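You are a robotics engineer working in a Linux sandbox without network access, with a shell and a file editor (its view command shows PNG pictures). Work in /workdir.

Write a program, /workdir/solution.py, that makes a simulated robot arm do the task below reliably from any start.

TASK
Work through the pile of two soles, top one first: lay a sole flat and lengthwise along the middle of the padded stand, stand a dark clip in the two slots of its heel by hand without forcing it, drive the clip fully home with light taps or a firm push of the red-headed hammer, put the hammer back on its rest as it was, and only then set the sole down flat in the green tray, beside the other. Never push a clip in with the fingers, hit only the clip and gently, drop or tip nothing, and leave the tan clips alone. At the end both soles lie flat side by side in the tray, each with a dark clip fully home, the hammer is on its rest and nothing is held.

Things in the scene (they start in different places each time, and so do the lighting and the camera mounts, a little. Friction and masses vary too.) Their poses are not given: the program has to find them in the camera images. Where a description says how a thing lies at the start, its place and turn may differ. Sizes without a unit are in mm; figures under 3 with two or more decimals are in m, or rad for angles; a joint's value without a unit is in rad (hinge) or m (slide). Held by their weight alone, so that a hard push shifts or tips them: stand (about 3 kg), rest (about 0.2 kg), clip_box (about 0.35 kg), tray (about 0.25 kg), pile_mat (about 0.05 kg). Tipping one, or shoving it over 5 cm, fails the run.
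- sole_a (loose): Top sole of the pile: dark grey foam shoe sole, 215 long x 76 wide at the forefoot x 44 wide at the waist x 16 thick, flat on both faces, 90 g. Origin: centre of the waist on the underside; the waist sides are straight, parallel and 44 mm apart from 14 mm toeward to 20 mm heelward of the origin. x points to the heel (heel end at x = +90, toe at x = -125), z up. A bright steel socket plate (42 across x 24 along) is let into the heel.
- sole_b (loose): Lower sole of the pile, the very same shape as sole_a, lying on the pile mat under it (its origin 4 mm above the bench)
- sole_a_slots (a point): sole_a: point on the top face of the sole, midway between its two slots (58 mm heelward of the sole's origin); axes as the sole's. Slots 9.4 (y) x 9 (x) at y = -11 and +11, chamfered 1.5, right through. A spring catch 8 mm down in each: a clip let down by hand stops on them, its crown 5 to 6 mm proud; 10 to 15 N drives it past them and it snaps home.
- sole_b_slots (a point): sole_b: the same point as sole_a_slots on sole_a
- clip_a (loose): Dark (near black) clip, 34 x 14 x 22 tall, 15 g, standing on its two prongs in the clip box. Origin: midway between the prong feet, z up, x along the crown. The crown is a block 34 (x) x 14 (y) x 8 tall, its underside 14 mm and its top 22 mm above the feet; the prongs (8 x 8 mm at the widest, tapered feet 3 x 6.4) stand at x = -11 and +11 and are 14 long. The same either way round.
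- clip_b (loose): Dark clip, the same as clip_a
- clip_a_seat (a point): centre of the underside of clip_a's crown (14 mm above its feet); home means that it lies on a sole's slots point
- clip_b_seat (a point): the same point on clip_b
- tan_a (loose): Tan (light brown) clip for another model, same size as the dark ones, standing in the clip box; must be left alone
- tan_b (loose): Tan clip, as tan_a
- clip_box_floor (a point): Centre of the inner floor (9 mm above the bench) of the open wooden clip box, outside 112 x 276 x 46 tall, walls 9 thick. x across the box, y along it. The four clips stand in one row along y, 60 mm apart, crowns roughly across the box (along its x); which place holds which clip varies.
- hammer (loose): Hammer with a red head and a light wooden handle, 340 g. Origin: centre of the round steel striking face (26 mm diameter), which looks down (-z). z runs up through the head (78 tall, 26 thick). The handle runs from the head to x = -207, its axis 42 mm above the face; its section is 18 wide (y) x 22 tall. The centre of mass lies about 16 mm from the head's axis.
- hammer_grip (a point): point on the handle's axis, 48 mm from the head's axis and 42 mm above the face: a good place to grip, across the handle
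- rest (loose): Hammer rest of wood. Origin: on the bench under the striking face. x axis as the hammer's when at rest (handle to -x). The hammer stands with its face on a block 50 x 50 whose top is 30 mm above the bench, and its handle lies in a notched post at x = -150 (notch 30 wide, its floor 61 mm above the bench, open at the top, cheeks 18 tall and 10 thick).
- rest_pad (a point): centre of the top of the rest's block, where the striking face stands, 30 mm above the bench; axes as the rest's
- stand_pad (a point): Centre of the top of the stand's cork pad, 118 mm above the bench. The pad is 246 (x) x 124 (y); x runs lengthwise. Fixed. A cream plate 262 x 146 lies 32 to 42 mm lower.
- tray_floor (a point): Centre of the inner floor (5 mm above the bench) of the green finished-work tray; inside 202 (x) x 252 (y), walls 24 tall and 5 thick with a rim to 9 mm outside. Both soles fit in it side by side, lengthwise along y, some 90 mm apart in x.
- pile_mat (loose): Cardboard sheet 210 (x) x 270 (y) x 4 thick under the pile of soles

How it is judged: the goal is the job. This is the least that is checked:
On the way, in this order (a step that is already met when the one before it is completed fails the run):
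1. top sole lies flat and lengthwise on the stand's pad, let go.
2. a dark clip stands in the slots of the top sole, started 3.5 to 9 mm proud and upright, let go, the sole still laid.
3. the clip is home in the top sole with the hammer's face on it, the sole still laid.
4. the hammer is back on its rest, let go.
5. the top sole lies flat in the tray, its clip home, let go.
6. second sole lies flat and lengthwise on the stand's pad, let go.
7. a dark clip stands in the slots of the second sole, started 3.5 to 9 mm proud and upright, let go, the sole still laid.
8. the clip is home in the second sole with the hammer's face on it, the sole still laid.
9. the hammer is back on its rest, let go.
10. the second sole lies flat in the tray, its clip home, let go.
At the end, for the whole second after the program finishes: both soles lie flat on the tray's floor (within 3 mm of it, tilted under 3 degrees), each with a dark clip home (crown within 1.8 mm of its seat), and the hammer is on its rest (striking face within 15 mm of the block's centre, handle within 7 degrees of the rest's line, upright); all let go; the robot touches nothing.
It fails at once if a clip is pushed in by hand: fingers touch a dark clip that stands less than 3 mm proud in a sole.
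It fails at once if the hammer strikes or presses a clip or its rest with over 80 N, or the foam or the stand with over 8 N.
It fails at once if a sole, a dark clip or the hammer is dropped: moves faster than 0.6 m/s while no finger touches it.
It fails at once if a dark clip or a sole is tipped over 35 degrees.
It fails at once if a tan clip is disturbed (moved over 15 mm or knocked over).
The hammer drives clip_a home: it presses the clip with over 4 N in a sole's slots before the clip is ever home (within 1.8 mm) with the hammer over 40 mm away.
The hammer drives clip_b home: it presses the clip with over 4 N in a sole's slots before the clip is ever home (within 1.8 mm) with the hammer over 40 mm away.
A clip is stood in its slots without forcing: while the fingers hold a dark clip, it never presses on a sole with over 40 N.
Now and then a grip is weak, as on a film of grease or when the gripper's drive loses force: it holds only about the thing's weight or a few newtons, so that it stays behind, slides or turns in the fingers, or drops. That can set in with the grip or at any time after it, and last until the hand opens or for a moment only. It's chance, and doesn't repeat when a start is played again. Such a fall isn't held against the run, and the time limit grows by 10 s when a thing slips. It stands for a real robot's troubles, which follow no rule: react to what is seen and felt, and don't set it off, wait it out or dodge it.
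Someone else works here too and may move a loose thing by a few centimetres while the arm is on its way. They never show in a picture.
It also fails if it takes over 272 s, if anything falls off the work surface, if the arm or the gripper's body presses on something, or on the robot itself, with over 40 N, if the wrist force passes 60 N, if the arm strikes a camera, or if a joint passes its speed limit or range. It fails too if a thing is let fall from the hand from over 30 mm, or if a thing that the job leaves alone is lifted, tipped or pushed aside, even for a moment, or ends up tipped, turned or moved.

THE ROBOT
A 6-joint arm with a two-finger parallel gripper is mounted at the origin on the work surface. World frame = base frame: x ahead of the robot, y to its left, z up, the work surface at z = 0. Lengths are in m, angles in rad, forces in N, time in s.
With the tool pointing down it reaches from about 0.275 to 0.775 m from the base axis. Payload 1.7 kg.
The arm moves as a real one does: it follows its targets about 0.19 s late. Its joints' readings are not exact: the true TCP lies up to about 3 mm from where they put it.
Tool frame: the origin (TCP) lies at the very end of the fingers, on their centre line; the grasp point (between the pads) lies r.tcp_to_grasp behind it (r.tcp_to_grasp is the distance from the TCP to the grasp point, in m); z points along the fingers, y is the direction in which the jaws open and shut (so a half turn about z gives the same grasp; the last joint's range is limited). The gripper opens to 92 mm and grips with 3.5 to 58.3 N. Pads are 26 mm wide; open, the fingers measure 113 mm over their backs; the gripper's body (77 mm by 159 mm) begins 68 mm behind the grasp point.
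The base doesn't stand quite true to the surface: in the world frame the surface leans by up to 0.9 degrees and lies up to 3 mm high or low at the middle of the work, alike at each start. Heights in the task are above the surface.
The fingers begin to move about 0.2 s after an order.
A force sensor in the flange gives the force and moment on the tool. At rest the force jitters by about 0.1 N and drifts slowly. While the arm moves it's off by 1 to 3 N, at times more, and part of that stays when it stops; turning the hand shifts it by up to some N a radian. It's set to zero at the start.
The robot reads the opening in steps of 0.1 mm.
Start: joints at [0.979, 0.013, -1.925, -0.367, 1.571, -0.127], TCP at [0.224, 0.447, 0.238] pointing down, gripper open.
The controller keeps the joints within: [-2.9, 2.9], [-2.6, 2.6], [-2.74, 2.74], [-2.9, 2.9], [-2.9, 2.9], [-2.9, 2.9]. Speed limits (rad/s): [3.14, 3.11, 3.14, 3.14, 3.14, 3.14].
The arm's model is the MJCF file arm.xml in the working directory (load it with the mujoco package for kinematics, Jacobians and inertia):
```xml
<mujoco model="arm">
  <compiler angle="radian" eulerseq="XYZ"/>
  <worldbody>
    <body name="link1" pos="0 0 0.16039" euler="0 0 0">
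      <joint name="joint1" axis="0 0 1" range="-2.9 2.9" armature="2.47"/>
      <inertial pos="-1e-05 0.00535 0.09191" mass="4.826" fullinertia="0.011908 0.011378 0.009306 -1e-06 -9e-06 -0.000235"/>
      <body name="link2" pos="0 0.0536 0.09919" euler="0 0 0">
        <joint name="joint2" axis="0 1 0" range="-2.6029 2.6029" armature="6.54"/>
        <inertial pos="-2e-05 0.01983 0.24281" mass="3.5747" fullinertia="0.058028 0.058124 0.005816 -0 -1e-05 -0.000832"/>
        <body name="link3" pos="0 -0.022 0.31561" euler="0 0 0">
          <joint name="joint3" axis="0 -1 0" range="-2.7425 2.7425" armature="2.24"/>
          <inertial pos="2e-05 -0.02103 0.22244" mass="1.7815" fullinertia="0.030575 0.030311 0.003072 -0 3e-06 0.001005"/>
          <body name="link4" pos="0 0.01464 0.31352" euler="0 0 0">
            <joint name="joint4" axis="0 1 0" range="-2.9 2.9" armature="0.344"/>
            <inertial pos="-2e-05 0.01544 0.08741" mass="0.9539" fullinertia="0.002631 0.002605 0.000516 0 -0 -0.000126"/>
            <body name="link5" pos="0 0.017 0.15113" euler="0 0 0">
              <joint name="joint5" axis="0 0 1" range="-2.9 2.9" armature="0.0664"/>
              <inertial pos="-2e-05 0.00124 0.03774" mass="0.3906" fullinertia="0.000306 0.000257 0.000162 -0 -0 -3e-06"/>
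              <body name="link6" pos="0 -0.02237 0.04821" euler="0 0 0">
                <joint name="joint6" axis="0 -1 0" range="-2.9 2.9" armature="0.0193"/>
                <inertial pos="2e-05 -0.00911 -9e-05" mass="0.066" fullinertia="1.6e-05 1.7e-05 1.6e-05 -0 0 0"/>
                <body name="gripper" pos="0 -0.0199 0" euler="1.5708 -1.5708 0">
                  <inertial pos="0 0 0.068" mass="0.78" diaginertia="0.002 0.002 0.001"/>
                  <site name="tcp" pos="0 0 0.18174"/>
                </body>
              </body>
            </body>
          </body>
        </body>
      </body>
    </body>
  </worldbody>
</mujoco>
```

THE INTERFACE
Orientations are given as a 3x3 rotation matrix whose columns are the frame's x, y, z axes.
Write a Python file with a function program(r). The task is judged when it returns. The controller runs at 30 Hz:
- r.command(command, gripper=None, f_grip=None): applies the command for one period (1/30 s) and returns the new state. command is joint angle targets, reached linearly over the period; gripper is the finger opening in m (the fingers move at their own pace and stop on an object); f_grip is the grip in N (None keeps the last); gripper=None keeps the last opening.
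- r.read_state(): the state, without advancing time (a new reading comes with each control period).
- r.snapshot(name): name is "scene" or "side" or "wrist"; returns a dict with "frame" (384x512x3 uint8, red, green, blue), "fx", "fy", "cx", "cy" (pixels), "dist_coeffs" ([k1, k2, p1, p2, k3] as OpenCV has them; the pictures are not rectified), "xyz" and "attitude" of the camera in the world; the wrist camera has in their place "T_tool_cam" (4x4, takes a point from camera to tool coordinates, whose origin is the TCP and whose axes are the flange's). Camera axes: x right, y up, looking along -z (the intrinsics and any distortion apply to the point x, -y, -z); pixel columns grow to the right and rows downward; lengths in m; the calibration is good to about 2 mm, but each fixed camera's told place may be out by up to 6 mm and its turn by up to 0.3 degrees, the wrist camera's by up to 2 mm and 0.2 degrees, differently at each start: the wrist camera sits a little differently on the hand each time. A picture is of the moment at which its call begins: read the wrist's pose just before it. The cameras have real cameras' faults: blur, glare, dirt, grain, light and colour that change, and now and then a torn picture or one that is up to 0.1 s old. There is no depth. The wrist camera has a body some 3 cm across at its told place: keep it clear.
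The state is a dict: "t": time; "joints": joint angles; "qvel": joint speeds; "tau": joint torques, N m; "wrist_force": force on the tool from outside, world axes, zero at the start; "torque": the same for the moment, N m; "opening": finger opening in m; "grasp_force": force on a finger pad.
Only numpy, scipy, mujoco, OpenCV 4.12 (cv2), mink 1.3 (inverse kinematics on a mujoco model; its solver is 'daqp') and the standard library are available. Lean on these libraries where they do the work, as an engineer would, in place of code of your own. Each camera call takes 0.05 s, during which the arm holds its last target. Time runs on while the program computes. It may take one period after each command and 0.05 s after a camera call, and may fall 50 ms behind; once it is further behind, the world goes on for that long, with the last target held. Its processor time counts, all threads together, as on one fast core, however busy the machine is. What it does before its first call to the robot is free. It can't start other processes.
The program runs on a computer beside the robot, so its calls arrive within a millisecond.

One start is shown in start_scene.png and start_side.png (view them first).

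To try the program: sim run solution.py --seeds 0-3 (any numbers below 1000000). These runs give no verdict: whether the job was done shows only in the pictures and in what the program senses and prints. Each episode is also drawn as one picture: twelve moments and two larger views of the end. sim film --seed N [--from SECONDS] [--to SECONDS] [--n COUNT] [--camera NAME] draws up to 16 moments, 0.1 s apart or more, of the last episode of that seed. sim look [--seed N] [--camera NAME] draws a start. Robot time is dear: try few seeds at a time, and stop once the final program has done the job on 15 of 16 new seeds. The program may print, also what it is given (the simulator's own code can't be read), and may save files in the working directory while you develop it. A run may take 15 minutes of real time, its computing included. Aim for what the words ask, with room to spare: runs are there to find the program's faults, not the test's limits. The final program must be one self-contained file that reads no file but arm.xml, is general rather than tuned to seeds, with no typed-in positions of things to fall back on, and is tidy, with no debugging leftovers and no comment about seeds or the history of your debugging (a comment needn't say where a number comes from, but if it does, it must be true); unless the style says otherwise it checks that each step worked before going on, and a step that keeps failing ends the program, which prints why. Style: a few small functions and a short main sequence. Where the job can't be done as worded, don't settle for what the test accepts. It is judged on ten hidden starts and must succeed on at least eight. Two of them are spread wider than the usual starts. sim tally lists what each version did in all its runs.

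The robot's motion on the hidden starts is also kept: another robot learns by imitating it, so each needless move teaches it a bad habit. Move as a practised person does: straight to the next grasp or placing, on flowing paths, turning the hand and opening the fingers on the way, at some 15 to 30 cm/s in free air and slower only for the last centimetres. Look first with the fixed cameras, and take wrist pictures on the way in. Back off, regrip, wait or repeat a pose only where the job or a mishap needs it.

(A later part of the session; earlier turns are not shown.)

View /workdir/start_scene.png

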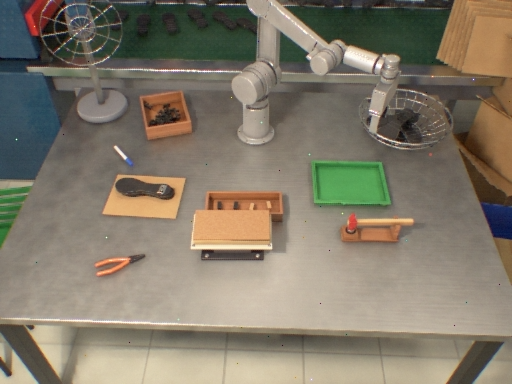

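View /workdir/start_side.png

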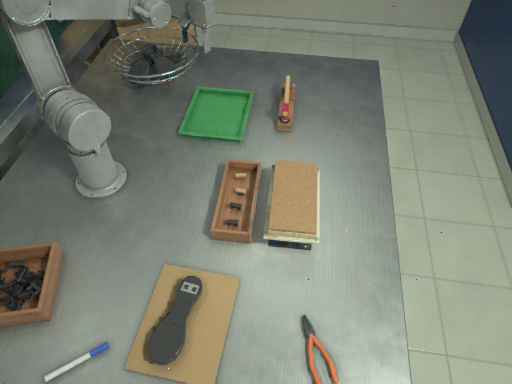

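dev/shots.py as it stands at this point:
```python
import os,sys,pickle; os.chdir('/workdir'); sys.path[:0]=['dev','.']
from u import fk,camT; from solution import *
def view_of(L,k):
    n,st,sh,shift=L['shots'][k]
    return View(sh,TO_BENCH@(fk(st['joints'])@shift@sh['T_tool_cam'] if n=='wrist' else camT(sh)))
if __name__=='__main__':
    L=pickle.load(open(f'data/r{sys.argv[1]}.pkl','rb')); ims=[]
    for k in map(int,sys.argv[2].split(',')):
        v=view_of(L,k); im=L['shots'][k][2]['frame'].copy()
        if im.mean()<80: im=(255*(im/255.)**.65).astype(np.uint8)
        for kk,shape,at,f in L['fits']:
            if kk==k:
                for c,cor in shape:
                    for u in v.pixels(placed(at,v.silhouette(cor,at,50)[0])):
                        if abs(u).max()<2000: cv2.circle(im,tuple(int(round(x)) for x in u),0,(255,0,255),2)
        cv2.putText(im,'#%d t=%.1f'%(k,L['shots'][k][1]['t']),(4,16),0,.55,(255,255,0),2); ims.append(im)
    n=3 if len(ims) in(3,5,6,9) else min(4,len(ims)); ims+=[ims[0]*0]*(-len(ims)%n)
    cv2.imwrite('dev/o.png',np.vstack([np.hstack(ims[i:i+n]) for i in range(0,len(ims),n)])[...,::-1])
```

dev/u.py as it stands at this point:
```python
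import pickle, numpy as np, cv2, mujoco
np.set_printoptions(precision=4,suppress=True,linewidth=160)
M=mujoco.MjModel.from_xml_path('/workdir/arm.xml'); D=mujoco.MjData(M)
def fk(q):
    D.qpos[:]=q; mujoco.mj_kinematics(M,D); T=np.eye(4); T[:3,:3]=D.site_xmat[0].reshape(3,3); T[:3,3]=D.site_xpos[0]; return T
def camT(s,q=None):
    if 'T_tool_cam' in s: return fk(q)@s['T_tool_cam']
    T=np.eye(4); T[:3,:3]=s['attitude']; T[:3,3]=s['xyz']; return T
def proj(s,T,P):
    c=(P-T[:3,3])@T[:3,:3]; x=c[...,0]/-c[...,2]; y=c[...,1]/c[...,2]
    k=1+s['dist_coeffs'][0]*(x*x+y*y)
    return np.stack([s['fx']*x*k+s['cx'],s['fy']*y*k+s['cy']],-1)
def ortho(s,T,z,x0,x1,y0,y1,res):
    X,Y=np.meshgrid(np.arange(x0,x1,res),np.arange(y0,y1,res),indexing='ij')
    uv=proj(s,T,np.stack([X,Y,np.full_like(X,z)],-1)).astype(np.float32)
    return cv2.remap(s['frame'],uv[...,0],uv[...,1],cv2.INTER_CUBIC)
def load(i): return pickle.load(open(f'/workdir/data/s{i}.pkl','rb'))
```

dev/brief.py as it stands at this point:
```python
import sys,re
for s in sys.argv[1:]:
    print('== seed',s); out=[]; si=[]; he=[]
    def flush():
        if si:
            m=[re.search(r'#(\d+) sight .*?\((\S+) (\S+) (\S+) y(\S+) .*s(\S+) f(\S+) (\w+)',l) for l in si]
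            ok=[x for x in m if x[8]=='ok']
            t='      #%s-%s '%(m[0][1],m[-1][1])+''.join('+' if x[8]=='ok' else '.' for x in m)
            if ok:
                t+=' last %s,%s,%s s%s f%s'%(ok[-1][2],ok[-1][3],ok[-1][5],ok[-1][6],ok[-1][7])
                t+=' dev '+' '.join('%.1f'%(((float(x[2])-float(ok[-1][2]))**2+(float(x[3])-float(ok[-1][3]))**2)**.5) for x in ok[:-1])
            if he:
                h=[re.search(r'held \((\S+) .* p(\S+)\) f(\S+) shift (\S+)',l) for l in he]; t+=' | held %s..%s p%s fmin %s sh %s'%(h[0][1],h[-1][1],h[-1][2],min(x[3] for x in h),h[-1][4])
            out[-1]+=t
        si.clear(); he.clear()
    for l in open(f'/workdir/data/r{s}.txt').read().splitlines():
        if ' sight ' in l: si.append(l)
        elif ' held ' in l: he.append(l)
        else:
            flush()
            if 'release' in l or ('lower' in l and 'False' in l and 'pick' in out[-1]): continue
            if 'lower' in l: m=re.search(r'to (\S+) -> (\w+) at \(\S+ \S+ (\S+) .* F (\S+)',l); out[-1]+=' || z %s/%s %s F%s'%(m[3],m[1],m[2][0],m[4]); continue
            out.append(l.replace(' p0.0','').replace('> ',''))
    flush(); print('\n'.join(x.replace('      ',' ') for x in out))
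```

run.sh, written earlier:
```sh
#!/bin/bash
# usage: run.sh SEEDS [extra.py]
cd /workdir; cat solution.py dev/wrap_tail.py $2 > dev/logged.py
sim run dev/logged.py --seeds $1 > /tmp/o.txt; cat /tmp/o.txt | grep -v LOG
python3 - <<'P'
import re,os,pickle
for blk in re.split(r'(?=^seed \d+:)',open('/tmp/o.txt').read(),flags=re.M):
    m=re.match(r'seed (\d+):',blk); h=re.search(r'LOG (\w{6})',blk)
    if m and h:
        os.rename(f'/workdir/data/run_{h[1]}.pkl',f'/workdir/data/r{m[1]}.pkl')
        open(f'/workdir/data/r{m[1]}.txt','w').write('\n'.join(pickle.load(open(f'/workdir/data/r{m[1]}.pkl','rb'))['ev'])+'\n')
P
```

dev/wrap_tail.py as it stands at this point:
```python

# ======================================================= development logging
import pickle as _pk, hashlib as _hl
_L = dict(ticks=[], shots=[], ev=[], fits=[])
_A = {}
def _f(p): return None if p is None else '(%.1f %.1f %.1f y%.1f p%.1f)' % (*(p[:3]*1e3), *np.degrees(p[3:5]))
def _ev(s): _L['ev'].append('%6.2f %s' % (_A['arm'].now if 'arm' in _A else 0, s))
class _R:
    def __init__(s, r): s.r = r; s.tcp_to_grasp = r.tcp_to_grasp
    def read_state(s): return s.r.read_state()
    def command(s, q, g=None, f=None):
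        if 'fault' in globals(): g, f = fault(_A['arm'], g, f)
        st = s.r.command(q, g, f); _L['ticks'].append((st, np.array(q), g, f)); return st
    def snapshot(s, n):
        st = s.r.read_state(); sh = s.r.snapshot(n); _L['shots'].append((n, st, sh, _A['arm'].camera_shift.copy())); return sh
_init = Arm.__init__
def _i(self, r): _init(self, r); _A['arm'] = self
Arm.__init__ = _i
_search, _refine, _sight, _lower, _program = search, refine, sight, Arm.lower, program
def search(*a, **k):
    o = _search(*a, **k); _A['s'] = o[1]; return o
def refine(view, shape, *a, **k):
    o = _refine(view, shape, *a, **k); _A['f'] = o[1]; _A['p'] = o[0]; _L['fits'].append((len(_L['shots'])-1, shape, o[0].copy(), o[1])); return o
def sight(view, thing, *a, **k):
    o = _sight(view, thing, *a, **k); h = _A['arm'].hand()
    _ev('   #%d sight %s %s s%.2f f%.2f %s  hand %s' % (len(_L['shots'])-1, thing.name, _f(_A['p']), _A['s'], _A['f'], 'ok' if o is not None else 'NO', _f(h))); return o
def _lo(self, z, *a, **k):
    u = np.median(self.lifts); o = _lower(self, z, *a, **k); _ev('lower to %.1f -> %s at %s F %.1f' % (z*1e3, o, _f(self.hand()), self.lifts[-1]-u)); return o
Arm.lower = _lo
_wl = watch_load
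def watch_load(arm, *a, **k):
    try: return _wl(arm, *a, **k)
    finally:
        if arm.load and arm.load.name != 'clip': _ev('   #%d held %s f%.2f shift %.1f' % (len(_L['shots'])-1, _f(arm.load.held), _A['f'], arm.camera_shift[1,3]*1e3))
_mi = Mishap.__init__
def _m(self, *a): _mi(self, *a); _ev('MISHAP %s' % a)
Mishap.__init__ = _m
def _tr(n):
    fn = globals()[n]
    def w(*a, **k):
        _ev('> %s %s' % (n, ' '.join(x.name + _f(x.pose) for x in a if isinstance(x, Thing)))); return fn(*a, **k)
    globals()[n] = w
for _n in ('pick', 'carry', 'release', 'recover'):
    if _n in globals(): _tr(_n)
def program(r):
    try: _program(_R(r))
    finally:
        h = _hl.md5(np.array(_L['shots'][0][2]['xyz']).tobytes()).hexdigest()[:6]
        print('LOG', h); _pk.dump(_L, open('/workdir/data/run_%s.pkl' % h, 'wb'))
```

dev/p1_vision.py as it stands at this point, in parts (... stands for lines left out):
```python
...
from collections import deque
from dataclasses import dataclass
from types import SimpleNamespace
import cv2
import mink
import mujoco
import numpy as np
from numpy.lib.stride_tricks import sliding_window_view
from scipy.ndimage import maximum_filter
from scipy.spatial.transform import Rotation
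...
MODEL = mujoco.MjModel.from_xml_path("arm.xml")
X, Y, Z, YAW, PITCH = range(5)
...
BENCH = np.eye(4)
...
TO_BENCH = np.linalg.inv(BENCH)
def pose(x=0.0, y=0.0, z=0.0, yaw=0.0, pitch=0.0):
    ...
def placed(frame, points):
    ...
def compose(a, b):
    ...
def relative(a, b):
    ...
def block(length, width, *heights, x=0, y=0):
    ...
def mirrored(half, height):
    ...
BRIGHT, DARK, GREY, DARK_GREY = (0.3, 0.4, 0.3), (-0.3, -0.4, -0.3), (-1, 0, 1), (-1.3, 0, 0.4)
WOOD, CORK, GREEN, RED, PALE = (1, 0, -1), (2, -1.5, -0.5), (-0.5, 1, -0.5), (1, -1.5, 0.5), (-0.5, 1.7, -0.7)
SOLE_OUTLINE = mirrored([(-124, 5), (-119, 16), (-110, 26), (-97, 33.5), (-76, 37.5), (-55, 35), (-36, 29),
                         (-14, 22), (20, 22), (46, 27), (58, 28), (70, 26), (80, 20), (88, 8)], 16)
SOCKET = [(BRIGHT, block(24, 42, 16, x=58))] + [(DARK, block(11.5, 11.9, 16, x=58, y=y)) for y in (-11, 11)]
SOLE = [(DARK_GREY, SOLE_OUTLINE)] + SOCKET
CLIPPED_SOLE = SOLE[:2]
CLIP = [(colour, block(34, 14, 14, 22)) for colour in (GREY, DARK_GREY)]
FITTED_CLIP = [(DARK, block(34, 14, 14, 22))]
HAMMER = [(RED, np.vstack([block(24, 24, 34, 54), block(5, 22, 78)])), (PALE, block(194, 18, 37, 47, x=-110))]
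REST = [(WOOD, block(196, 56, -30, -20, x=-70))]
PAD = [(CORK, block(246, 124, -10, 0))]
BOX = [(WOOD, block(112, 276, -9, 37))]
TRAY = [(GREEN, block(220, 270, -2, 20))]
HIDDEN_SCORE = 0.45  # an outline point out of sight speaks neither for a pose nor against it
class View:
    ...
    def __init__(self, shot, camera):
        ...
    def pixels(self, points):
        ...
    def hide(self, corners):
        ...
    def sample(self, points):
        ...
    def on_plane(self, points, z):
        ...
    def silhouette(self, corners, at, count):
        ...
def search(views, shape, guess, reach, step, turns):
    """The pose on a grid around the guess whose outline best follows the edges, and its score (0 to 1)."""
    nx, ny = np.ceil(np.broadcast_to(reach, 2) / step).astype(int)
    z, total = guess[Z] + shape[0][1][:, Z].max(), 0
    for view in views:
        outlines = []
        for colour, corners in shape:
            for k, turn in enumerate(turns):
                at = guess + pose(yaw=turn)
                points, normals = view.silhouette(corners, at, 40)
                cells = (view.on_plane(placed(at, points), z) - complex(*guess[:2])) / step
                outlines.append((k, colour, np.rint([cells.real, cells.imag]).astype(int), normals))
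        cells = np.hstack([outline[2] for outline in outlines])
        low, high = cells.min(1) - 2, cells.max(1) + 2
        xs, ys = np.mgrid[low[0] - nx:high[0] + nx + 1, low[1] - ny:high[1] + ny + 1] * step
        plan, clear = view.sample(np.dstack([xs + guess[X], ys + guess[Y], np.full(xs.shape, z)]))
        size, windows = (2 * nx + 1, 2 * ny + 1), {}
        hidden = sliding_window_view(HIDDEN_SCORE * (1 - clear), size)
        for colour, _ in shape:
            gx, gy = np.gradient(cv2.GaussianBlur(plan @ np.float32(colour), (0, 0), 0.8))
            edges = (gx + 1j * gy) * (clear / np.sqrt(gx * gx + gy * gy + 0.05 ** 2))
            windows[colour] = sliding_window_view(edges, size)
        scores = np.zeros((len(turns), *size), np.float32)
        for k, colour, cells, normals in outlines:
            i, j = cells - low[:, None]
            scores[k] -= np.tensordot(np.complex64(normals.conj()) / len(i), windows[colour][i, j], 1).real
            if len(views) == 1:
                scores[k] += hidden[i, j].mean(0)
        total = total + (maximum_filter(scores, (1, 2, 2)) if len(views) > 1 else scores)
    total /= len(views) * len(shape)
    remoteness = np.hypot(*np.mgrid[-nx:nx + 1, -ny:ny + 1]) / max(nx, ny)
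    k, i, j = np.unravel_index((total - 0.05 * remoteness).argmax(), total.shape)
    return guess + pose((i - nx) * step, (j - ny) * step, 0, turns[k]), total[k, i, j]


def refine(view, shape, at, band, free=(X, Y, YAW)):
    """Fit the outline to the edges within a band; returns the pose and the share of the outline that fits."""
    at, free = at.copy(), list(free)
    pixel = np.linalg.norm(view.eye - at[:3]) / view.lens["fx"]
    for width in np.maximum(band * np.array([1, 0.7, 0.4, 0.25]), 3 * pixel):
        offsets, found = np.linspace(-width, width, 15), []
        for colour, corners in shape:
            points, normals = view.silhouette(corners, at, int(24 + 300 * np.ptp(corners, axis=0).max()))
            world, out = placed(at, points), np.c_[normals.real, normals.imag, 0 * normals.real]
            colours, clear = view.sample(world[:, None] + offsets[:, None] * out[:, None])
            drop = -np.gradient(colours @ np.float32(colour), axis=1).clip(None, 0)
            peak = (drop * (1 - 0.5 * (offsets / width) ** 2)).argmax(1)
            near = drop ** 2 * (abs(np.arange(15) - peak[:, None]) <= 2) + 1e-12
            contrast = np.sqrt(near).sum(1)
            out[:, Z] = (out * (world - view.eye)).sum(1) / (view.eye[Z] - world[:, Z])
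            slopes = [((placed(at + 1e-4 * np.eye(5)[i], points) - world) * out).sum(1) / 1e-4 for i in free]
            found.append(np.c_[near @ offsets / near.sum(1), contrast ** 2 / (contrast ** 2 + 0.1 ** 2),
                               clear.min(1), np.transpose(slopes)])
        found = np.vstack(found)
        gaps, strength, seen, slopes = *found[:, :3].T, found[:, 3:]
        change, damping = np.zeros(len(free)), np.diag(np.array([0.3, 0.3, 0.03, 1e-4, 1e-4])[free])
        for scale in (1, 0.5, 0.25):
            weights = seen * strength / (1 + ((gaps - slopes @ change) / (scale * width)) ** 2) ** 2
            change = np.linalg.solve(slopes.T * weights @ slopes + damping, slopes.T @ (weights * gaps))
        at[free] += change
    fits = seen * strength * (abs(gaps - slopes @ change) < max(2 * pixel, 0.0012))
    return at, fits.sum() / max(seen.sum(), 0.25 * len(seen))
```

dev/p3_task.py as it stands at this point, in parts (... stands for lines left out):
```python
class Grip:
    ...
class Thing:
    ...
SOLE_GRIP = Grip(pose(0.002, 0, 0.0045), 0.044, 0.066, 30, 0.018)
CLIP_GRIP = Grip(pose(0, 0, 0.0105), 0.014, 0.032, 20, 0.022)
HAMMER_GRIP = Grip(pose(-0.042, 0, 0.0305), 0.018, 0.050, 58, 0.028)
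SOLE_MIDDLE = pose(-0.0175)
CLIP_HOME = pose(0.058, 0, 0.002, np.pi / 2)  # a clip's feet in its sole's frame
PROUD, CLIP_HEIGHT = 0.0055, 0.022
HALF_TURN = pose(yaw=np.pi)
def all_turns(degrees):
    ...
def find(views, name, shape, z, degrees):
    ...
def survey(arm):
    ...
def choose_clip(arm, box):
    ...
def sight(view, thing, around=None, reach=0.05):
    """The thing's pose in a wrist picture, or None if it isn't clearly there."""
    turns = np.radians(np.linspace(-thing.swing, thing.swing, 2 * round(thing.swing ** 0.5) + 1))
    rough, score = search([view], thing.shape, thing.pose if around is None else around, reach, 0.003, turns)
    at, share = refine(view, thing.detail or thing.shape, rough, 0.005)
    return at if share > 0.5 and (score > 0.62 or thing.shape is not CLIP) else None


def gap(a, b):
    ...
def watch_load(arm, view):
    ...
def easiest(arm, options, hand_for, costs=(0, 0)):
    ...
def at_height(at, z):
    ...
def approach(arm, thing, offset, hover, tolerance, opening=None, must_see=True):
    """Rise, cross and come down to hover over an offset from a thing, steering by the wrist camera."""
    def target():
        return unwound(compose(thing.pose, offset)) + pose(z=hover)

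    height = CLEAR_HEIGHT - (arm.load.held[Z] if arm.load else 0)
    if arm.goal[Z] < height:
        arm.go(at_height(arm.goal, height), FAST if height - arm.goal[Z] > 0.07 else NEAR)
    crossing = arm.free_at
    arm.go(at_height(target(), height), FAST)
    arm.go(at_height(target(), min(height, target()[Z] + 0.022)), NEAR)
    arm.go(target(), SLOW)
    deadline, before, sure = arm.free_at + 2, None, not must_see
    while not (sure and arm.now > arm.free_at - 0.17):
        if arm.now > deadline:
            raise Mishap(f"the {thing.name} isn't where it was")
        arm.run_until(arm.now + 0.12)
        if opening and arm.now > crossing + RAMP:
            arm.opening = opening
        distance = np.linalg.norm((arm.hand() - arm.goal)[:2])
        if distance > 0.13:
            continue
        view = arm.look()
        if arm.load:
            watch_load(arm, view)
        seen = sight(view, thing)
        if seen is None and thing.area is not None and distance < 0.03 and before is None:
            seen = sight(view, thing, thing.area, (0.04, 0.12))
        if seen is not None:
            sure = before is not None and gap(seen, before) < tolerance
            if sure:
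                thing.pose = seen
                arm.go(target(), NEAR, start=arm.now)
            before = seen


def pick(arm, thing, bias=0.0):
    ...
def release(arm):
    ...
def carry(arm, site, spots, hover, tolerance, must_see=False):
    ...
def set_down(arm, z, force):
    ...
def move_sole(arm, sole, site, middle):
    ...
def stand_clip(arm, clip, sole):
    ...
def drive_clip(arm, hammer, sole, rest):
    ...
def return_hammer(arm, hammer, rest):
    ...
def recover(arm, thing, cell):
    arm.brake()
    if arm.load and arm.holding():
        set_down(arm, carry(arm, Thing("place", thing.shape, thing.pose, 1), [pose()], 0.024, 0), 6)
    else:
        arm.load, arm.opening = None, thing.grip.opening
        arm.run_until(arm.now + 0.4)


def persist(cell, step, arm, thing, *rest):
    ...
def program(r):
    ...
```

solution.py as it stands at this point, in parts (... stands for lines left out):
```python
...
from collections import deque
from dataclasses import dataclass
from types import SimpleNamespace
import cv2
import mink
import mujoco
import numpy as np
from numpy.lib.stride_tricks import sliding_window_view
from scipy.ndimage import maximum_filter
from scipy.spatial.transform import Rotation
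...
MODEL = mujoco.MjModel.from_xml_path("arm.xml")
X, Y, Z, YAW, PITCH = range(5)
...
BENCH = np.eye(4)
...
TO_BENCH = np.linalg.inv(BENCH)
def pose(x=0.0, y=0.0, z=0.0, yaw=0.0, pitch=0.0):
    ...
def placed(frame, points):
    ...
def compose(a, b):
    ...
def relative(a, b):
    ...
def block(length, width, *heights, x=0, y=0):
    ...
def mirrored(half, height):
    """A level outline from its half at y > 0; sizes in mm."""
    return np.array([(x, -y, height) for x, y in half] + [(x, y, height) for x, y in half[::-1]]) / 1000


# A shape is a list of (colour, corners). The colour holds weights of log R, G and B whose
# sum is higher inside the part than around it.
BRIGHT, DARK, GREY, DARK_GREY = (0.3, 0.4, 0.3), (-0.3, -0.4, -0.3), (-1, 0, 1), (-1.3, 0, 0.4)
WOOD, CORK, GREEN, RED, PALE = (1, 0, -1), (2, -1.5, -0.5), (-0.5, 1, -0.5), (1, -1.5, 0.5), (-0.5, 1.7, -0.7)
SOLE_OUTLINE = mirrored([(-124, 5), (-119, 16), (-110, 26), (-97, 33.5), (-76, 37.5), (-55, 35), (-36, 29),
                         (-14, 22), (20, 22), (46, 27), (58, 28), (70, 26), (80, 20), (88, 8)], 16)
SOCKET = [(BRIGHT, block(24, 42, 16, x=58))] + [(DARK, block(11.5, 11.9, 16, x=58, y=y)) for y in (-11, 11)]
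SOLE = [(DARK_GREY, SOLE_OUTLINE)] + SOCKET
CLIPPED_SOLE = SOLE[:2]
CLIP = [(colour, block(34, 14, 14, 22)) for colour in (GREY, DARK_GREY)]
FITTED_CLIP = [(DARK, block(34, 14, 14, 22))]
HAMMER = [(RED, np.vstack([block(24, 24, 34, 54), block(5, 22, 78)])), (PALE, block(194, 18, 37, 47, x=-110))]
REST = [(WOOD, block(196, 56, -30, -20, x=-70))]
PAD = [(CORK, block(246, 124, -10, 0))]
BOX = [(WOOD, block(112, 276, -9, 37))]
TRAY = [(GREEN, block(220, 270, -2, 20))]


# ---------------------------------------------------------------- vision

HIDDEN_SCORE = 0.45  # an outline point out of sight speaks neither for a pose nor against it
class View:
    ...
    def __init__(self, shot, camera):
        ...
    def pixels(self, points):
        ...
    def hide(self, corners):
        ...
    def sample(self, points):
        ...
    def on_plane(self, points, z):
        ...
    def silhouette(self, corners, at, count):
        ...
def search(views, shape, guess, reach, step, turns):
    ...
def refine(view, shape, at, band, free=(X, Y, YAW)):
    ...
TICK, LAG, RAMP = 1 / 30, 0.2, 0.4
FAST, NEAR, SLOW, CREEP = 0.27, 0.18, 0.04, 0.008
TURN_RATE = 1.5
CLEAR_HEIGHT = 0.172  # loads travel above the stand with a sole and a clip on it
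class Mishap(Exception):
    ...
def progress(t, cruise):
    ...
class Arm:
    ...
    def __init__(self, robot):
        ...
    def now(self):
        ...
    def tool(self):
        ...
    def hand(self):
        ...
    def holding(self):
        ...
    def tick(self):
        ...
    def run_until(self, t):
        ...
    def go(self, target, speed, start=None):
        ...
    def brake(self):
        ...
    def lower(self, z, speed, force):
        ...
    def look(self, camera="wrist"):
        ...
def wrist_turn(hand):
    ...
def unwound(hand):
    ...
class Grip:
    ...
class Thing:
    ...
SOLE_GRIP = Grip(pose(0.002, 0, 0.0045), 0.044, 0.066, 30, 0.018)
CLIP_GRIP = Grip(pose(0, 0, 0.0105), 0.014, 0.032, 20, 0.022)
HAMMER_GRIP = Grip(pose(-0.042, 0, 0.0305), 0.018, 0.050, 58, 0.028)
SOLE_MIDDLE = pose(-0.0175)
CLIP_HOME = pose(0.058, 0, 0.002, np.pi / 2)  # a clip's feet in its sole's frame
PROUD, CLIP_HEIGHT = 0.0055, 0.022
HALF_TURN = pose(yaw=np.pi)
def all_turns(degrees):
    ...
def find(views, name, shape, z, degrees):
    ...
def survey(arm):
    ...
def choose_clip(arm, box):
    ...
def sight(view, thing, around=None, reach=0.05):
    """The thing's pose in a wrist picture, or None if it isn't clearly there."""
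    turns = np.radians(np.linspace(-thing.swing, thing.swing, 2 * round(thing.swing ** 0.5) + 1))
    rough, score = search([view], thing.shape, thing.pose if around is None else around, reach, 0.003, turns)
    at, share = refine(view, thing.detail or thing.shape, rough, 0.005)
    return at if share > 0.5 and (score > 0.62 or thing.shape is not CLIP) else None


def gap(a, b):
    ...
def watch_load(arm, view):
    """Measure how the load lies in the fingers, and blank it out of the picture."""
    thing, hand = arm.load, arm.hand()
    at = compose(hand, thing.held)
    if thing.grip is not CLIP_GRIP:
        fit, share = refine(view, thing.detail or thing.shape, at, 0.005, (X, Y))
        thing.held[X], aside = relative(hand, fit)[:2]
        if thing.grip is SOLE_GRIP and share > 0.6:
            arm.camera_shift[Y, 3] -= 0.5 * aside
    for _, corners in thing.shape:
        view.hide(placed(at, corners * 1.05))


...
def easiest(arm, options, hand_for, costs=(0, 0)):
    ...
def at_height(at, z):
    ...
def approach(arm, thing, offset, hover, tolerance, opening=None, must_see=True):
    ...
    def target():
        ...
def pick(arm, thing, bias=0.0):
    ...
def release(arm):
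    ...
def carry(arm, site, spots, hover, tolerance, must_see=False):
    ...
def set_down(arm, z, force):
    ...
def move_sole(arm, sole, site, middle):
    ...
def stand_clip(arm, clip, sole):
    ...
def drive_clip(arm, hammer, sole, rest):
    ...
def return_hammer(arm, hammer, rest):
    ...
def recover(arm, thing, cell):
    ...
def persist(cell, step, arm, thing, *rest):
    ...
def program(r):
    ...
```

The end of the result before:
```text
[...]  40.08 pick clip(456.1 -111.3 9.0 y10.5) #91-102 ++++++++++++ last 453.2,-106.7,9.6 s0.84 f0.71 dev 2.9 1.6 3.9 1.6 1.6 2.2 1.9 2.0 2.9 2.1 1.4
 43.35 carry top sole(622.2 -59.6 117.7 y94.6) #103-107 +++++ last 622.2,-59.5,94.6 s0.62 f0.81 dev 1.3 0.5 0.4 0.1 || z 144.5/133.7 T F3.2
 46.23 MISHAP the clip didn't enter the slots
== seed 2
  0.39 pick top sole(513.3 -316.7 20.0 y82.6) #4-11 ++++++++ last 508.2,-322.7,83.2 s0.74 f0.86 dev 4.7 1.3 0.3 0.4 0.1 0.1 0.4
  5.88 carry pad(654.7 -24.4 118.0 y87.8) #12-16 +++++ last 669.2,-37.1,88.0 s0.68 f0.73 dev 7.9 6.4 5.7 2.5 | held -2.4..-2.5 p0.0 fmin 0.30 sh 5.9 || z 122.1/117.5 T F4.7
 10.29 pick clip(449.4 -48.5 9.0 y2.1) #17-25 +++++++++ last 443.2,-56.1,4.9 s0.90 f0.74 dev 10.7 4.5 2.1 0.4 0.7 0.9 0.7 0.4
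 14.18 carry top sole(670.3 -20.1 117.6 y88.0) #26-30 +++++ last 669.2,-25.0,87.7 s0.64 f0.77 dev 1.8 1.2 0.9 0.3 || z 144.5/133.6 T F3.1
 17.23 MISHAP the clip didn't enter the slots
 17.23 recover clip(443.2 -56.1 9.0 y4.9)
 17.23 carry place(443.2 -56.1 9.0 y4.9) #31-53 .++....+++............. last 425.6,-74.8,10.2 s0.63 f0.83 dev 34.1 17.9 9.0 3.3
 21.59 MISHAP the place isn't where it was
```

```bash
cd /workdir && python3 dev/shots.py 0 12,13,14,15,17,70,73,75,67; grep -E "#(12|13|14|15|17) " data/r0.txt | cut -c1-100
```

View /workdir/dev/o.png

```text
  8.05    #12 held (-2.6 0.0 -4.5 y0.0 p0.0) f0.71 shift 0.5
  8.05    #12 sight pad (642.5 -24.4 118.0 y82.7 p0.0) s0.53 f0.54 ok  hand (615.7 -98.0 179.5 y83.7
  8.20    #13 held (-2.6 0.0 -4.5 y0.0 p0.0) f0.75 shift 1.3
  8.20    #13 sight pad (641.9 -30.1 118.0 y82.8 p0.0) s0.54 f0.53 ok  hand (627.2 -62.2 179.2 y83.3
  8.35    #14 held (-2.6 0.0 -4.5 y0.0 p0.0) f0.74 shift 2.5
  8.35    #14 sight pad (609.7 -15.3 118.0 y87.1 p0.0) s0.54 f0.76 ok  hand (637.5 -30.8 175.8 y83.0
  8.50    #15 held (-2.7 0.0 -4.5 y0.0 p0.0) f0.71 shift 4.3
  8.50    #15 sight pad (614.5 -0.4 118.0 y87.1 p0.0) s0.53 f0.76 ok  hand (641.9 -13.8 164.0 y82.9 
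  8.80    #17 held (-2.7 0.0 -4.5 y0.0 p0.0) f0.32 shift 7.0
  8.80    #17 sight pad (650.9 -12.1 118.0 y83.1 p0.0) s0.48 f0.35 NO  hand (643.6 -9.0 147.3 y82.9
```

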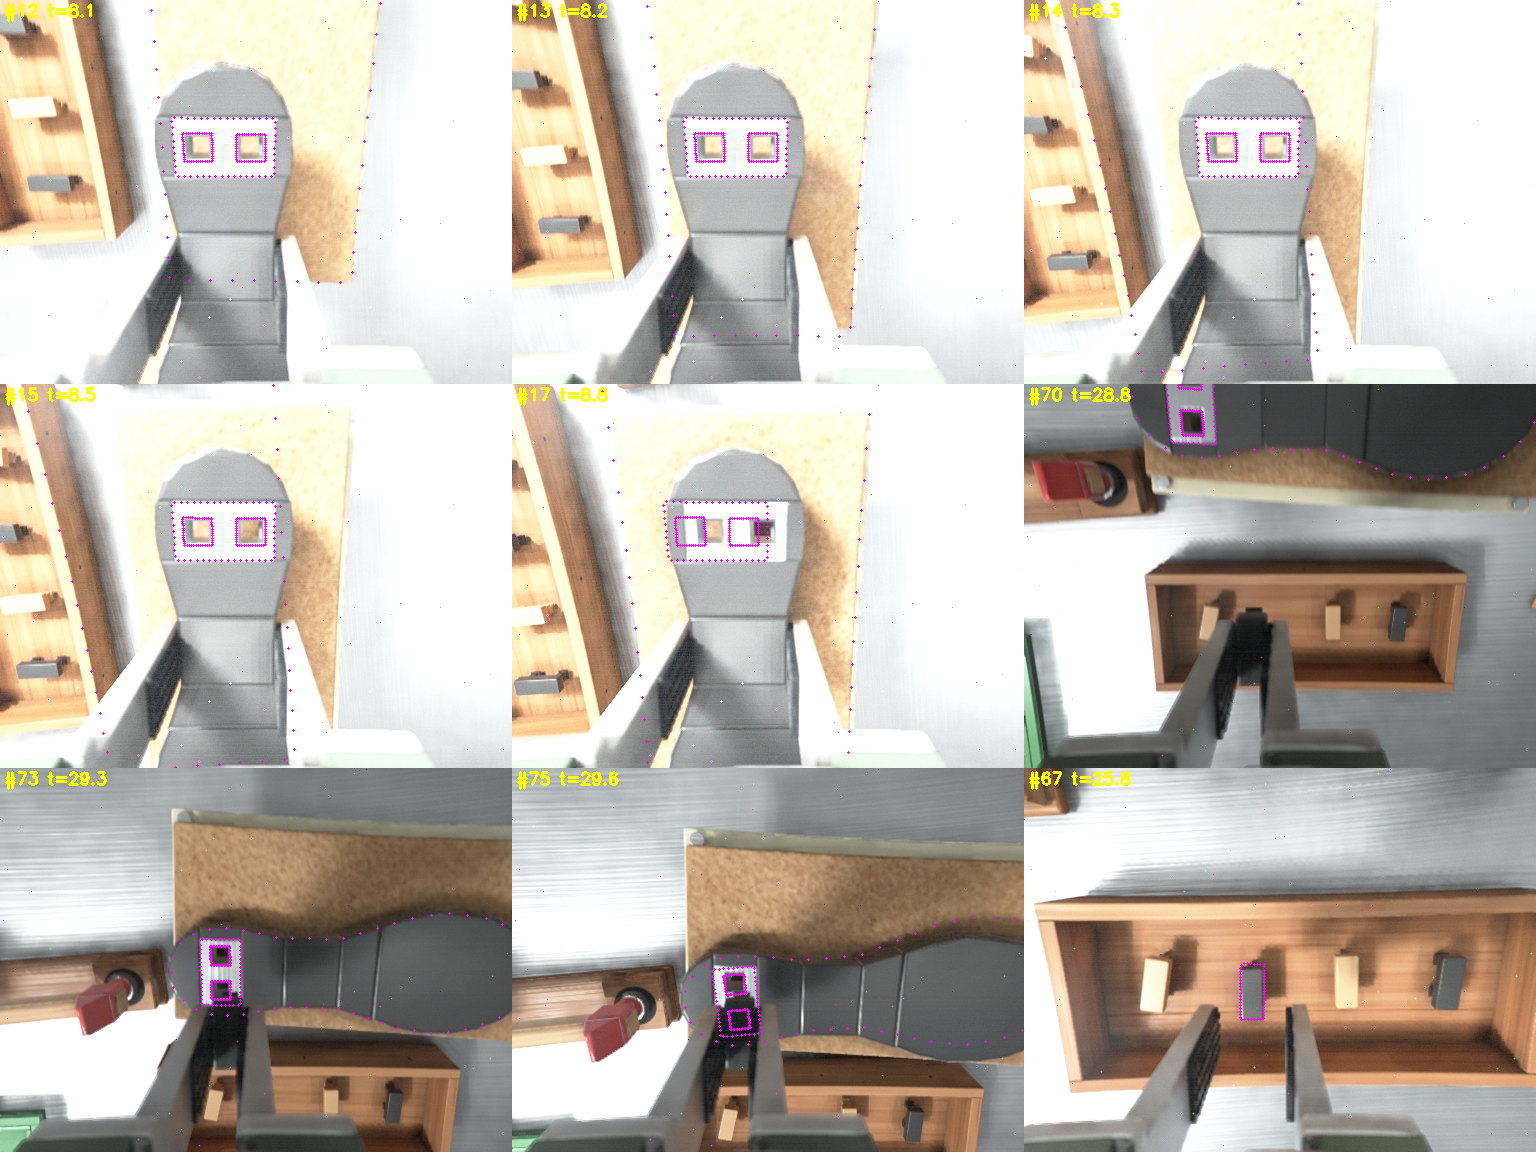

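```bash
cd /workdir/dev && cat > ed.py <<'E'
def rep(fn,*pairs):
    s=open(fn).read()
    for a,b in zip(pairs[::2],pairs[1::2]):
        assert s.count(a)==1,(s.count(a),a)
        s=s.replace(a,b)
    open(fn,'w').write(s)
def build(): open('/workdir/solution.py','w').write(''.join(open('/workdir/dev/'+f).read() for f in('p1_vision.py','p2_motion.py','p3_task.py')))
E
python3 - <<'E'
from ed import *
rep('p1_vision.py',"PAD = [(CORK, block(246, 124, -10, 0))]","PAD = [(WOOD, block(246, 124, -25, 0))]",
"WOOD, CORK, GREEN, RED, PALE = (1, 0, -1), (2, -1.5, -0.5), ","WOOD, GREEN, RED, PALE = (1, 0, -1), ")
rep('p3_task.py',"arm.camera_shift[Y, 3] -= 0.5 * aside","arm.camera_shift[Y, 3] += 0.5 * aside",
"    turns = np.radians(np.linspace(-thing.swing, thing.swing, 2 * round(thing.swing ** 0.5) + 1))\n",
"    turns = np.radians(thing.swing) * np.linspace(-1, 1, 17)\n")
build()
rep('wrap_tail.py',"    o = _sight(view, thing, *a, **k); h = _A['arm'].hand()\n",
"    o = _sight(view, thing, *a, **k); h = _A['arm'].hand(); ld = _A['arm'].load\n    _L.setdefault('sights', []).append((len(_L['shots'])-1, thing.name, len(thing.shape), thing.detail is not None, thing.pose.copy(), thing.swing, a, view.clear > 0, o, ld and (ld.name, ld.held.copy())))\n")
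E
cat > t5.py <<'E'
from shots import *
import solution as S, time
from u import load
class A(Arm):
    def __init__(s,L,k):
        n,st,sh,shift=L['shots'][k]; s.state=st; s.camera_shift=np.eye(4); s.fk=mink.Configuration(MODEL); s.load=None
        s.robot=SimpleNamespace(read_state=lambda:st,snapshot=lambda n:sh)
f=S.search; sc=[0]
def ff(*a):
    o=f(*a); sc[0]=o[1]; return o
S.search=ff
g=S.refine; sh=[0]
def gg(*a):
    o=g(*a); sh[0]=o; return o
S.refine=gg
for seed,ks,thing,ld in((0,range(12,19),Thing('pad',PAD,pose(.641,-.0273,.118,np.radians(82.9)),6),1),(1,range(12,17),Thing('pad',PAD,pose(.631,-.086,.118,np.radians(94)),6),1),(2,range(12,17),Thing('pad',PAD,pose(.6547,-.024,.118,np.radians(87.8)),6),1),(0,range(70,77),Thing('s',SOLE,pose(.6264,.0097,.1176,np.radians(87.4)),20),0)):
    L=pickle.load(open(f'data/r{seed}.pkl','rb'))
    for k in ks:
        a=A(L,k); v=a.look(); t=time.process_time()
        a.load=Thing('s',SOLE,None,0,SOLE_GRIP,SOCKET,held=pose(-.002,0,-.0045)) if ld else Thing('c',CLIP,None,0,CLIP_GRIP,held=pose(0,0,-.0105))
        watch_load(a,v); o=sight(v,thing); print(seed,k,(sh[0][0]*[1e3,1e3,1e3,57.3,1]).round(1)[[0,1,3]],'s%.2f f%.2f'%(sc[0],sh[0][1]),o is not None,'shift %.1f'%(a.camera_shift[1,3]*2e3),'%.0fms'%((time.process_time()-t)*1e3))
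class B:
    def __init__(s,d): s.d=d
    def look(s,c): return View(s.d[c],TO_BENCH@camT(s.d[c]))
for i in range(14):
    b=B(load(i)); V=[b.look('scene'),b.look('side')]; print((find(V,'p',PAD,.118,180)*[1e3,1e3,1e3,57.3,1]).round()[[0,1,3]],round(float(sc[0]),2),end=' ')
E
export OMP_NUM_THREADS=1 OPENBLAS_NUM_THREADS=1; python3 t5.py
```

```text
0 12 [642.5 -24.1  82.7] s0.56 f0.58 True shift -1.1 21ms
0 13 [641.8 -27.4  82.7] s0.56 f0.57 True shift -1.1 19ms
0 14 [642.4 -21.1  82.9] s0.56 f0.39 False shift -1.0 20ms
0 15 [641.8 -26.2  83. ] s0.57 f0.35 False shift -1.1 18ms
0 16 [641.9 -26.5  83. ] s0.55 f0.36 False shift -1.0 18ms
0 17 [642.  -26.6  83. ] s0.54 f0.34 False shift -1.0 18ms
0 18 [642.1 -26.6  83. ] s0.53 f0.32 False shift -1.0 19ms
1 12 [626.8 -86.9  93.1] s0.59 f0.82 True shift 1.3 19ms
1 13 [627.7 -86.2  93.6] s0.59 f0.83 True shift 1.2 17ms
1 14 [627.2 -76.6  93.5] s0.61 f0.72 True shift 1.2 18ms
1 15 [628.1 -79.6  94. ] s0.71 f0.77 True shift 1.1 19ms
1 16 [628.6 -84.1  94. ] s0.73 f0.85 True shift 1.1 18ms
2 12 [661.1 -37.5  88.8] s0.63 f0.62 True shift -1.5 19ms
2 13 [663.1 -36.   87.5] s0.63 f0.73 True shift -1.5 18ms
2 14 [663.1 -33.   87.5] s0.70 f0.69 True shift -1.4 18ms
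2 15 [663.3 -36.3  87.9] s0.70 f0.66 True shift -1.5 17ms
2 16 [663.3 -36.8  88. ] s0.70 f0.55 True shift -1.5 18ms
0 70 [625.2  12.   85.3] s0.70 f0.77 True shift 0.0 29ms
0 71 [626.4  11.6  86.4] s0.82 f0.82 True shift 0.0 31ms
0 72 [625.9  11.2  86.4] s0.81 f0.77 True shift 0.0 29ms
0 73 [625.4  10.9  86.5] s0.74 f0.77 True shift 0.0 30ms
0 74 [625.7  10.7  86.7] s0.62 f0.73 True shift 0.0 30ms
0 75 [625.6  10.6  86.8] s0.57 f0.72 True shift 0.0 32ms
0 76 [625.7  10.6  86.8] s0.59 f0.72 True shift 0.0 31ms
[644. -29.  83.] 0.71 [629. -88.  94.] 0.78 [651. -25.  88.] 0.65 [647. -33.  83.] 0.71 [685. -73.  93.] 0.86 [686. -20.  91.] 0.76 [663.  37.  92.] 0.85 [685. -81.  87.] 0.7 [670. -72.  95.] 0.68 [711.  -2.  87.] 0.71 [689. -29.  86.] 0.71 [650.  36.  97.] 0.68 [696.  -6.  93.] 0.77 [633. -79.  86.] 0.67
```

```bash
cd /workdir/dev && python3 - <<'E'
from ed import *
rep('p1_vision.py',
'''        size, windows = (2 * nx + 1, 2 * ny + 1), {}
        hidden = sliding_window_view(HIDDEN_SCORE * (1 - clear), size)
''','''        size, windows = (2 * nx + 1, 2 * ny + 1), {}
        blind = sliding_window_view(1 - clear, size)
''',
'''        scores = np.zeros((len(turns), *size), np.float32)
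''','''        scores, hidden = np.zeros((2, len(turns), *size), np.float32)
''',
"scores[k] += hidden[i, j].mean(0)","hidden[k] += blind[i, j].mean(0) / len(shape)",
'''    k, i, j = np.unravel_index((total - 0.05 * remoteness).argmax(), total.shape)
    return guess + pose((i - nx) * step, (j - ny) * step, 0, turns[k]), total[k, i, j]
''','''    k, i, j = best = np.unravel_index((total + HIDDEN_SCORE * hidden - 0.05 * remoteness).argmax(), total.shape)
    return guess + pose((i - nx) * step, (j - ny) * step, 0, turns[k]), total[best] / max(1 - hidden[best], 0.25)
''',
'''def refine(view, shape, at, band, free=(X, Y, YAW)):
    """Fit the outline to the edges within a band; returns the pose and the share of the outline that fits."""
    at, free = at.copy(), list(free)
''','''def refine(view, shape, at, band, free=(X, Y, YAW), prior=None):
    """Fit the outline to the edges within a band; returns the pose and the share of the outline that fits.

    In any direction that the visible edges don't pin down, the pose stays at the prior.
    """
    at, free, prior = at.copy(), list(free), at if prior is None else prior
''',
'''            change = np.linalg.solve(slopes.T * weights @ slopes + damping, slopes.T @ (weights * gaps))
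        at[free] += change
''','''            firmness = slopes.T * weights @ slopes + damping
            change = np.linalg.solve(firmness, slopes.T @ (weights * gaps))
        at[free] += change
    at[free] += np.linalg.solve(firmness, damping @ (prior - at)[free])
''',"np.array([0.3, 0.3, 0.03, 1e-4, 1e-4])","np.array([0.3, 0.3, 0.03, 1e-6, 1e-5])")
rep('p3_task.py',
'''    at, share = refine(view, thing.detail or thing.shape, rough, 0.005)
    return at if share > 0.5 and (score > 0.62 or thing.shape is not CLIP) else None
''','''    at, share = refine(view, thing.detail or thing.shape, rough, 0.005, prior=None if thing.grip else thing.pose)
    return at if share > 0.3 and score > (0.65 if thing.shape is CLIP else 0.5) else None
''',
'''        if arm.now > deadline:
            raise Mishap(f"the {thing.name} isn't where it was")
''','''        if arm.now > deadline:
            if must_see:
                raise Mishap(f"the {thing.name} isn't where it was")
            break
''',
"arm.free_at + 2, None","arm.free_at + 1.5, None",
'''        if seen is not None:
            sure = before is not None and gap(seen, before) < tolerance
''','''        if seen is not None:
            sure = gap(seen, thing.pose) < tolerance or before is not None and gap(seen, before) < tolerance
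''',
'''        if seen is None and thing.area''','''        if seen is None and thing.area''',
'''    if arm.goal[Z] < height:
''','''    if np.linalg.norm((target() - arm.goal)[:2]) < 0.03:
        height = max(arm.goal[Z], target()[Z] + 0.04)
    if arm.goal[Z] < height:
''',
'''Thing("place", thing.shape, thing.pose, 1)''','''Thing("place", [], thing.pose, 1)''',
'''        if distance > 0.13:''','''        if distance > 0.13 or not thing.shape:''')
build()
E
export OMP_NUM_THREADS=1 OPENBLAS_NUM_THREADS=1; sed -i 's/def gg(\*a):/def gg(*a,**k):/; s/o=g(\*a)/o=g(*a,**k)/' t5.py; python3 t5.py | head -17; cd ..; dev/run.sh 0-2; python3 dev/brief.py 0 1 2
```

```text
0 12 [642.3 -24.8  82.8] s0.81 f0.58 True shift -1.0 20ms
0 13 [641.8 -27.4  82.7] s0.77 f0.57 True shift -1.0 18ms
0 14 [641.6 -27.4  82.9] s0.71 f0.39 True shift -1.0 19ms
0 15 [641.8 -26.3  83. ] s0.65 f0.35 True shift -1.0 20ms
0 16 [641.9 -26.6  83. ] s0.65 f0.36 True shift -1.0 18ms
0 17 [642.  -26.7  83. ] s0.63 f0.34 True shift -1.0 18ms
0 18 [642.  -26.7  83. ] s0.61 f0.32 True shift -1.0 20ms
1 12 [627.3 -86.9  93.4] s0.94 f0.82 True shift 1.3 21ms
1 13 [627.9 -86.3  93.8] s0.93 f0.83 True shift 1.1 23ms
1 14 [627.5 -77.5  93.7] s0.90 f0.73 True shift 1.2 18ms
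1 15 [628.3 -79.8  94.1] s0.95 f0.77 True shift 1.1 18ms
1 16 [628.7 -84.2  94.1] s0.95 f0.85 True shift 1.1 17ms
2 12 [661.  -36.1  88.6] s0.93 f0.62 True shift -1.4 18ms
2 13 [663.5 -24.4  87.5] s0.94 f0.73 True shift -1.4 19ms
2 14 [663.3 -24.4  87.5] s0.95 f0.67 True shift -1.4 22ms
2 15 [663.  -35.9  87.8] s0.92 f0.66 True shift -1.5 24ms
2 16 [663.  -36.3  87.8] s0.92 f0.55 True shift -1.5 21ms
seed 0: ran (33.36 s, 0.19 s of it while the program computed)
  peaks (forces smoothed over 0.04 s; joint_speed as a share of its limit): {'wrist_N': 20.28, 'joint_speed': 0.6}
  printed:
    the hammer didn't come to rest at the right height; trying again
    Stopped: the hammer didn't come to rest at the right height
seed 1: ran (30.43 s, 0.28 s of it while the program computed)
  peaks (forces smoothed over 0.04 s; joint_speed as a share of its limit): {'wrist_N': 20.49, 'joint_speed': 0.62}
  printed:
    the hammer didn't come to rest at the right height; trying again
    Stopped: the hammer didn't come to rest at the right height
seed 2: ran (44.76 s, 0.19 s of it while the program computed)
  peaks (forces smoothed over 0.04 s; joint_speed as a share of its limit): {'wrist_N': 20.99, 'joint_speed': 0.61}; upsets: ['stand was moved 19 mm at 7.7 s']
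  printed:
    the fingers missed the top sole; trying again
    the fingers missed the top sole; trying again
    the fingers missed the top sole; trying again
    Stopped: the fingers missed the top sole
seed 0 drawn, picture: /workdir/pics/film_24_0.png
seed 1 drawn, picture: /workdir/pics/film_24_1.png
seed 2 drawn, picture: /workdir/pics/film_24_2.png
3 run
== seed 0
  0.34 pick top sole(526.9 -367.8 20.0 y89.3) #4-11 ++++++++ last 529.2,-369.4,88.1 s0.78 f0.87 dev 0.9 0.9 3.1 2.3 1.6 0.5 0.5
  5.99 carry pad(643.6 -29.4 118.0 y82.8) #12-16 +++++ last 640.1,-25.8,83.0 s0.65 f0.35 dev 2.6 1.4 0.7 0.4 | held -2.1..-2.1 p0.0 fmin 0.74 sh -1.8 || z 122.3/117.5 T F4.4
 10.34 pick clip(453.1 38.2 9.0 y-3.1) #17-25 +++++++++ last 453.8,43.8,-4.2 s0.90 f0.73 dev 3.6 1.4 2.6 0.3 0.7 0.6 0.6 0.3
 14.16 carry top sole(642.4 -8.6 117.8 y83.0) #26-30 +++++ last 642.1,-5.7,82.3 s0.70 f0.69 dev 1.2 0.9 0.4 0.1 || z 135.7/133.8 T F3.1
 18.64 pick hammer(586.5 179.0 30.0 y273.3) #31-38 ++++++++ last 594.3,174.7,272.3 s0.88 f0.65 dev 5.3 3.4 1.3 0.7 0.5 0.4 0.4
 22.31 carry top sole(642.1 -5.7 117.8 y82.3) #39-42 .+++ last 645.2,-5.6,82.7 s0.68 f0.92 dev 1.9 0.8 | held 43.1..43.1 p0.0 fmin 0.61 sh -1.8 || z 172.2/163.3 T F22.2
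 26.57 pick hammer(594.3 174.7 30.0 y272.3)
 26.57 carry rest(594.3 174.7 30.0 y272.3) #43-51 +++++++++ last 593.2,170.4,271.8 s0.95 f0.92 dev 10.4 1.8 1.6 0.8 1.0 0.4 0.3 0.4 | held 43.2..45.2 p0.0 fmin 0.51 sh -1.8 || z 67.1/55.5 T F6.1
 29.39 MISHAP the hammer didn't come to rest at the right height
 29.39 recover hammer(594.3 174.7 30.0 y272.3)
 29.39 carry place(594.3 174.7 30.0 y272.3) || z 67.1/55.5 T F6.6
 31.46 MISHAP the hammer didn't come to rest at the right height
== seed 1
  0.33 pick top sole(344.2 317.4 20.0 y73.1) #4-11 ++++++++ last 324.3,327.6,62.4 s0.82 f0.98 dev 1.0 0.7 0.3 0.3 0.2 0.1 0.2
  3.48 carry pad(628.5 -88.2 118.0 y93.7) #12-16 +++++ last 629.6,-84.1,94.1 s0.96 f0.85 dev 3.7 2.0 6.8 0.4 | held -1.8..-1.8 p0.0 fmin 0.95 sh 1.1 || z 122.2/117.5 T F4.2
  8.40 pick clip(455.9 -132.2 9.0 y1.9) #17-26 ++++++++++ last 454.2,-126.4,11.7 s0.83 f0.68 dev 2.7 1.0 2.1 2.0 1.0 1.2 0.7 0.6 1.1
 12.30 carry top sole(628.8 -66.9 117.7 y94.0) #27-31 +++++ last 628.5,-65.6,94.5 s0.75 f0.83 dev 1.4 0.8 0.4 0.3 || z 135.5/133.7 T F4.3
 16.85 pick hammer(570.7 129.8 30.0 y277.1) #32-39 .+++++++ last 568.1,140.5,275.8 s0.91 f0.71 dev 3.8 2.6 2.8 0.1 0.1 0.0
 20.55 carry top sole(628.5 -65.6 117.7 y94.5) #40-42 .++ last 631.1,-64.3,94.0 s0.84 f0.94 dev 0.3 | held 43.1..43.0 p0.0 fmin 0.57 sh 1.1 || z 180.2/163.2 T F22.1
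 23.93 pick hammer(568.1 140.5 30.0 y275.8)
 23.93 carry rest(568.1 140.5 30.0 y275.8) #43-50 ++++++++ last 568.8,139.7,276.9 s0.94 f0.88 dev 16.8 0.6 0.5 0.6 0.3 0.1 0.5 | held 43.1..43.3 p0.0 fmin 0.50 sh 1.1 || z 69.2/55.5 T F9.5
 26.57 MISHAP the hammer didn't come to rest at the right height
 26.57 recover hammer(568.1 140.5 30.0 y275.8)
 26.57 carry place(568.1 140.5 30.0 y275.8) || z 69.2/55.5 T F8.6
 28.43 MISHAP the hammer didn't come to rest at the right height
== seed 2
  0.34 pick top sole(513.4 -316.6 20.0 y82.6) #4-11 ++++++++ last 508.0,-322.6,83.0 s0.74 f0.88 dev 7.8 1.2 1.0 0.8 1.2 0.5 0.4
  5.83 carry pad(651.3 -25.0 118.0 y87.9) #12-16 +++++ last 662.1,-36.7,87.9 s0.92 f0.57 dev 1.3 11.2 1.6 0.7 | held -2.5..-2.6 p0.0 fmin 0.82 sh -1.2 || z 122.0/117.5 T F4.9
 10.28 pick clip(449.3 -48.2 9.0 y2.1) #17-25 .++++++++ last 442.3,-49.0,5.2 s0.90 f0.83 dev 7.1 2.1 0.9 0.4 0.3 0.4 0.2
 14.09 carry top sole(663.3 -19.9 117.5 y87.9) #26-30 +++++ last 662.4,-17.6,88.0 s0.78 f0.79 dev 1.7 0.9 0.7 0.2 || z 135.6/133.5 T F3.8
 18.68 pick hammer(550.7 179.4 30.0 y267.2) #31-38 ++++++++ last 547.1,175.2,266.6 s0.86 f0.58 dev 3.6 1.5 0.8 1.3 1.1 1.0 0.9
 22.48 carry top sole(662.4 -17.6 117.5 y88.0) #39-42 ++++ last 664.3,-16.3,88.2 s0.85 f0.89 dev 1.3 0.8 17.3 | held 40.7..40.4 p0.0 fmin 0.50 sh -1.2 || z 172.2/163.0 T F22.5
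 27.01 pick hammer(547.1 175.2 30.0 y266.6)
 27.01 carry rest(547.1 175.2 30.0 y266.6) #43-50 ++++++++ last 548.0,175.4,266.8 s0.92 f0.81 dev 1.9 1.3 1.2 10.3 0.4 0.0 0.1 | held 40.6..40.6 p0.0 fmin 0.46 sh -1.2 || z 60.8/55.5 T F7.5
 30.98 pick top sole(664.3 -16.3 117.5 y88.2) #51-56 ++++++ last 663.0,-33.9,88.8 s0.66 f0.39 dev 18.3 18.3 18.3 5.9 0.1
 34.44 MISHAP the fingers missed the top sole
 34.44 recover top sole(663.0 -33.9 117.5 y88.8)
 34.84 pick top sole(663.0 -33.9 117.5 y88.8) #57-63 +++++++ last 663.5,-33.7,88.5 s0.71 f0.39 dev 14.3 14.4 15.7 14.0 1.0 0.8
 37.26 MISHAP the fingers missed the top sole
 37.26 recover top sole(663.5 -33.7 117.5 y88.5)
 37.66 pick top sole(663.5 -33.7 117.5 y88.5) #64-70 +++++.+ last 663.6,-33.6,88.2 s0.65 f0.38 dev 14.3 14.3 15.6 11.3 1.1
 40.04 MISHAP the fingers missed the top sole
 40.04 recover top sole(663.6 -33.6 117.5 y88.2)
 40.44 pick top sole(663.6 -33.6 117.5 y88.2) #71-77 +++++++ last 664.0,-33.5,88.6 s0.71 f0.39 dev 14.3 14.3 14.9 7.5 1.0 0.7
 42.86 MISHAP the fingers missed the top sole
```

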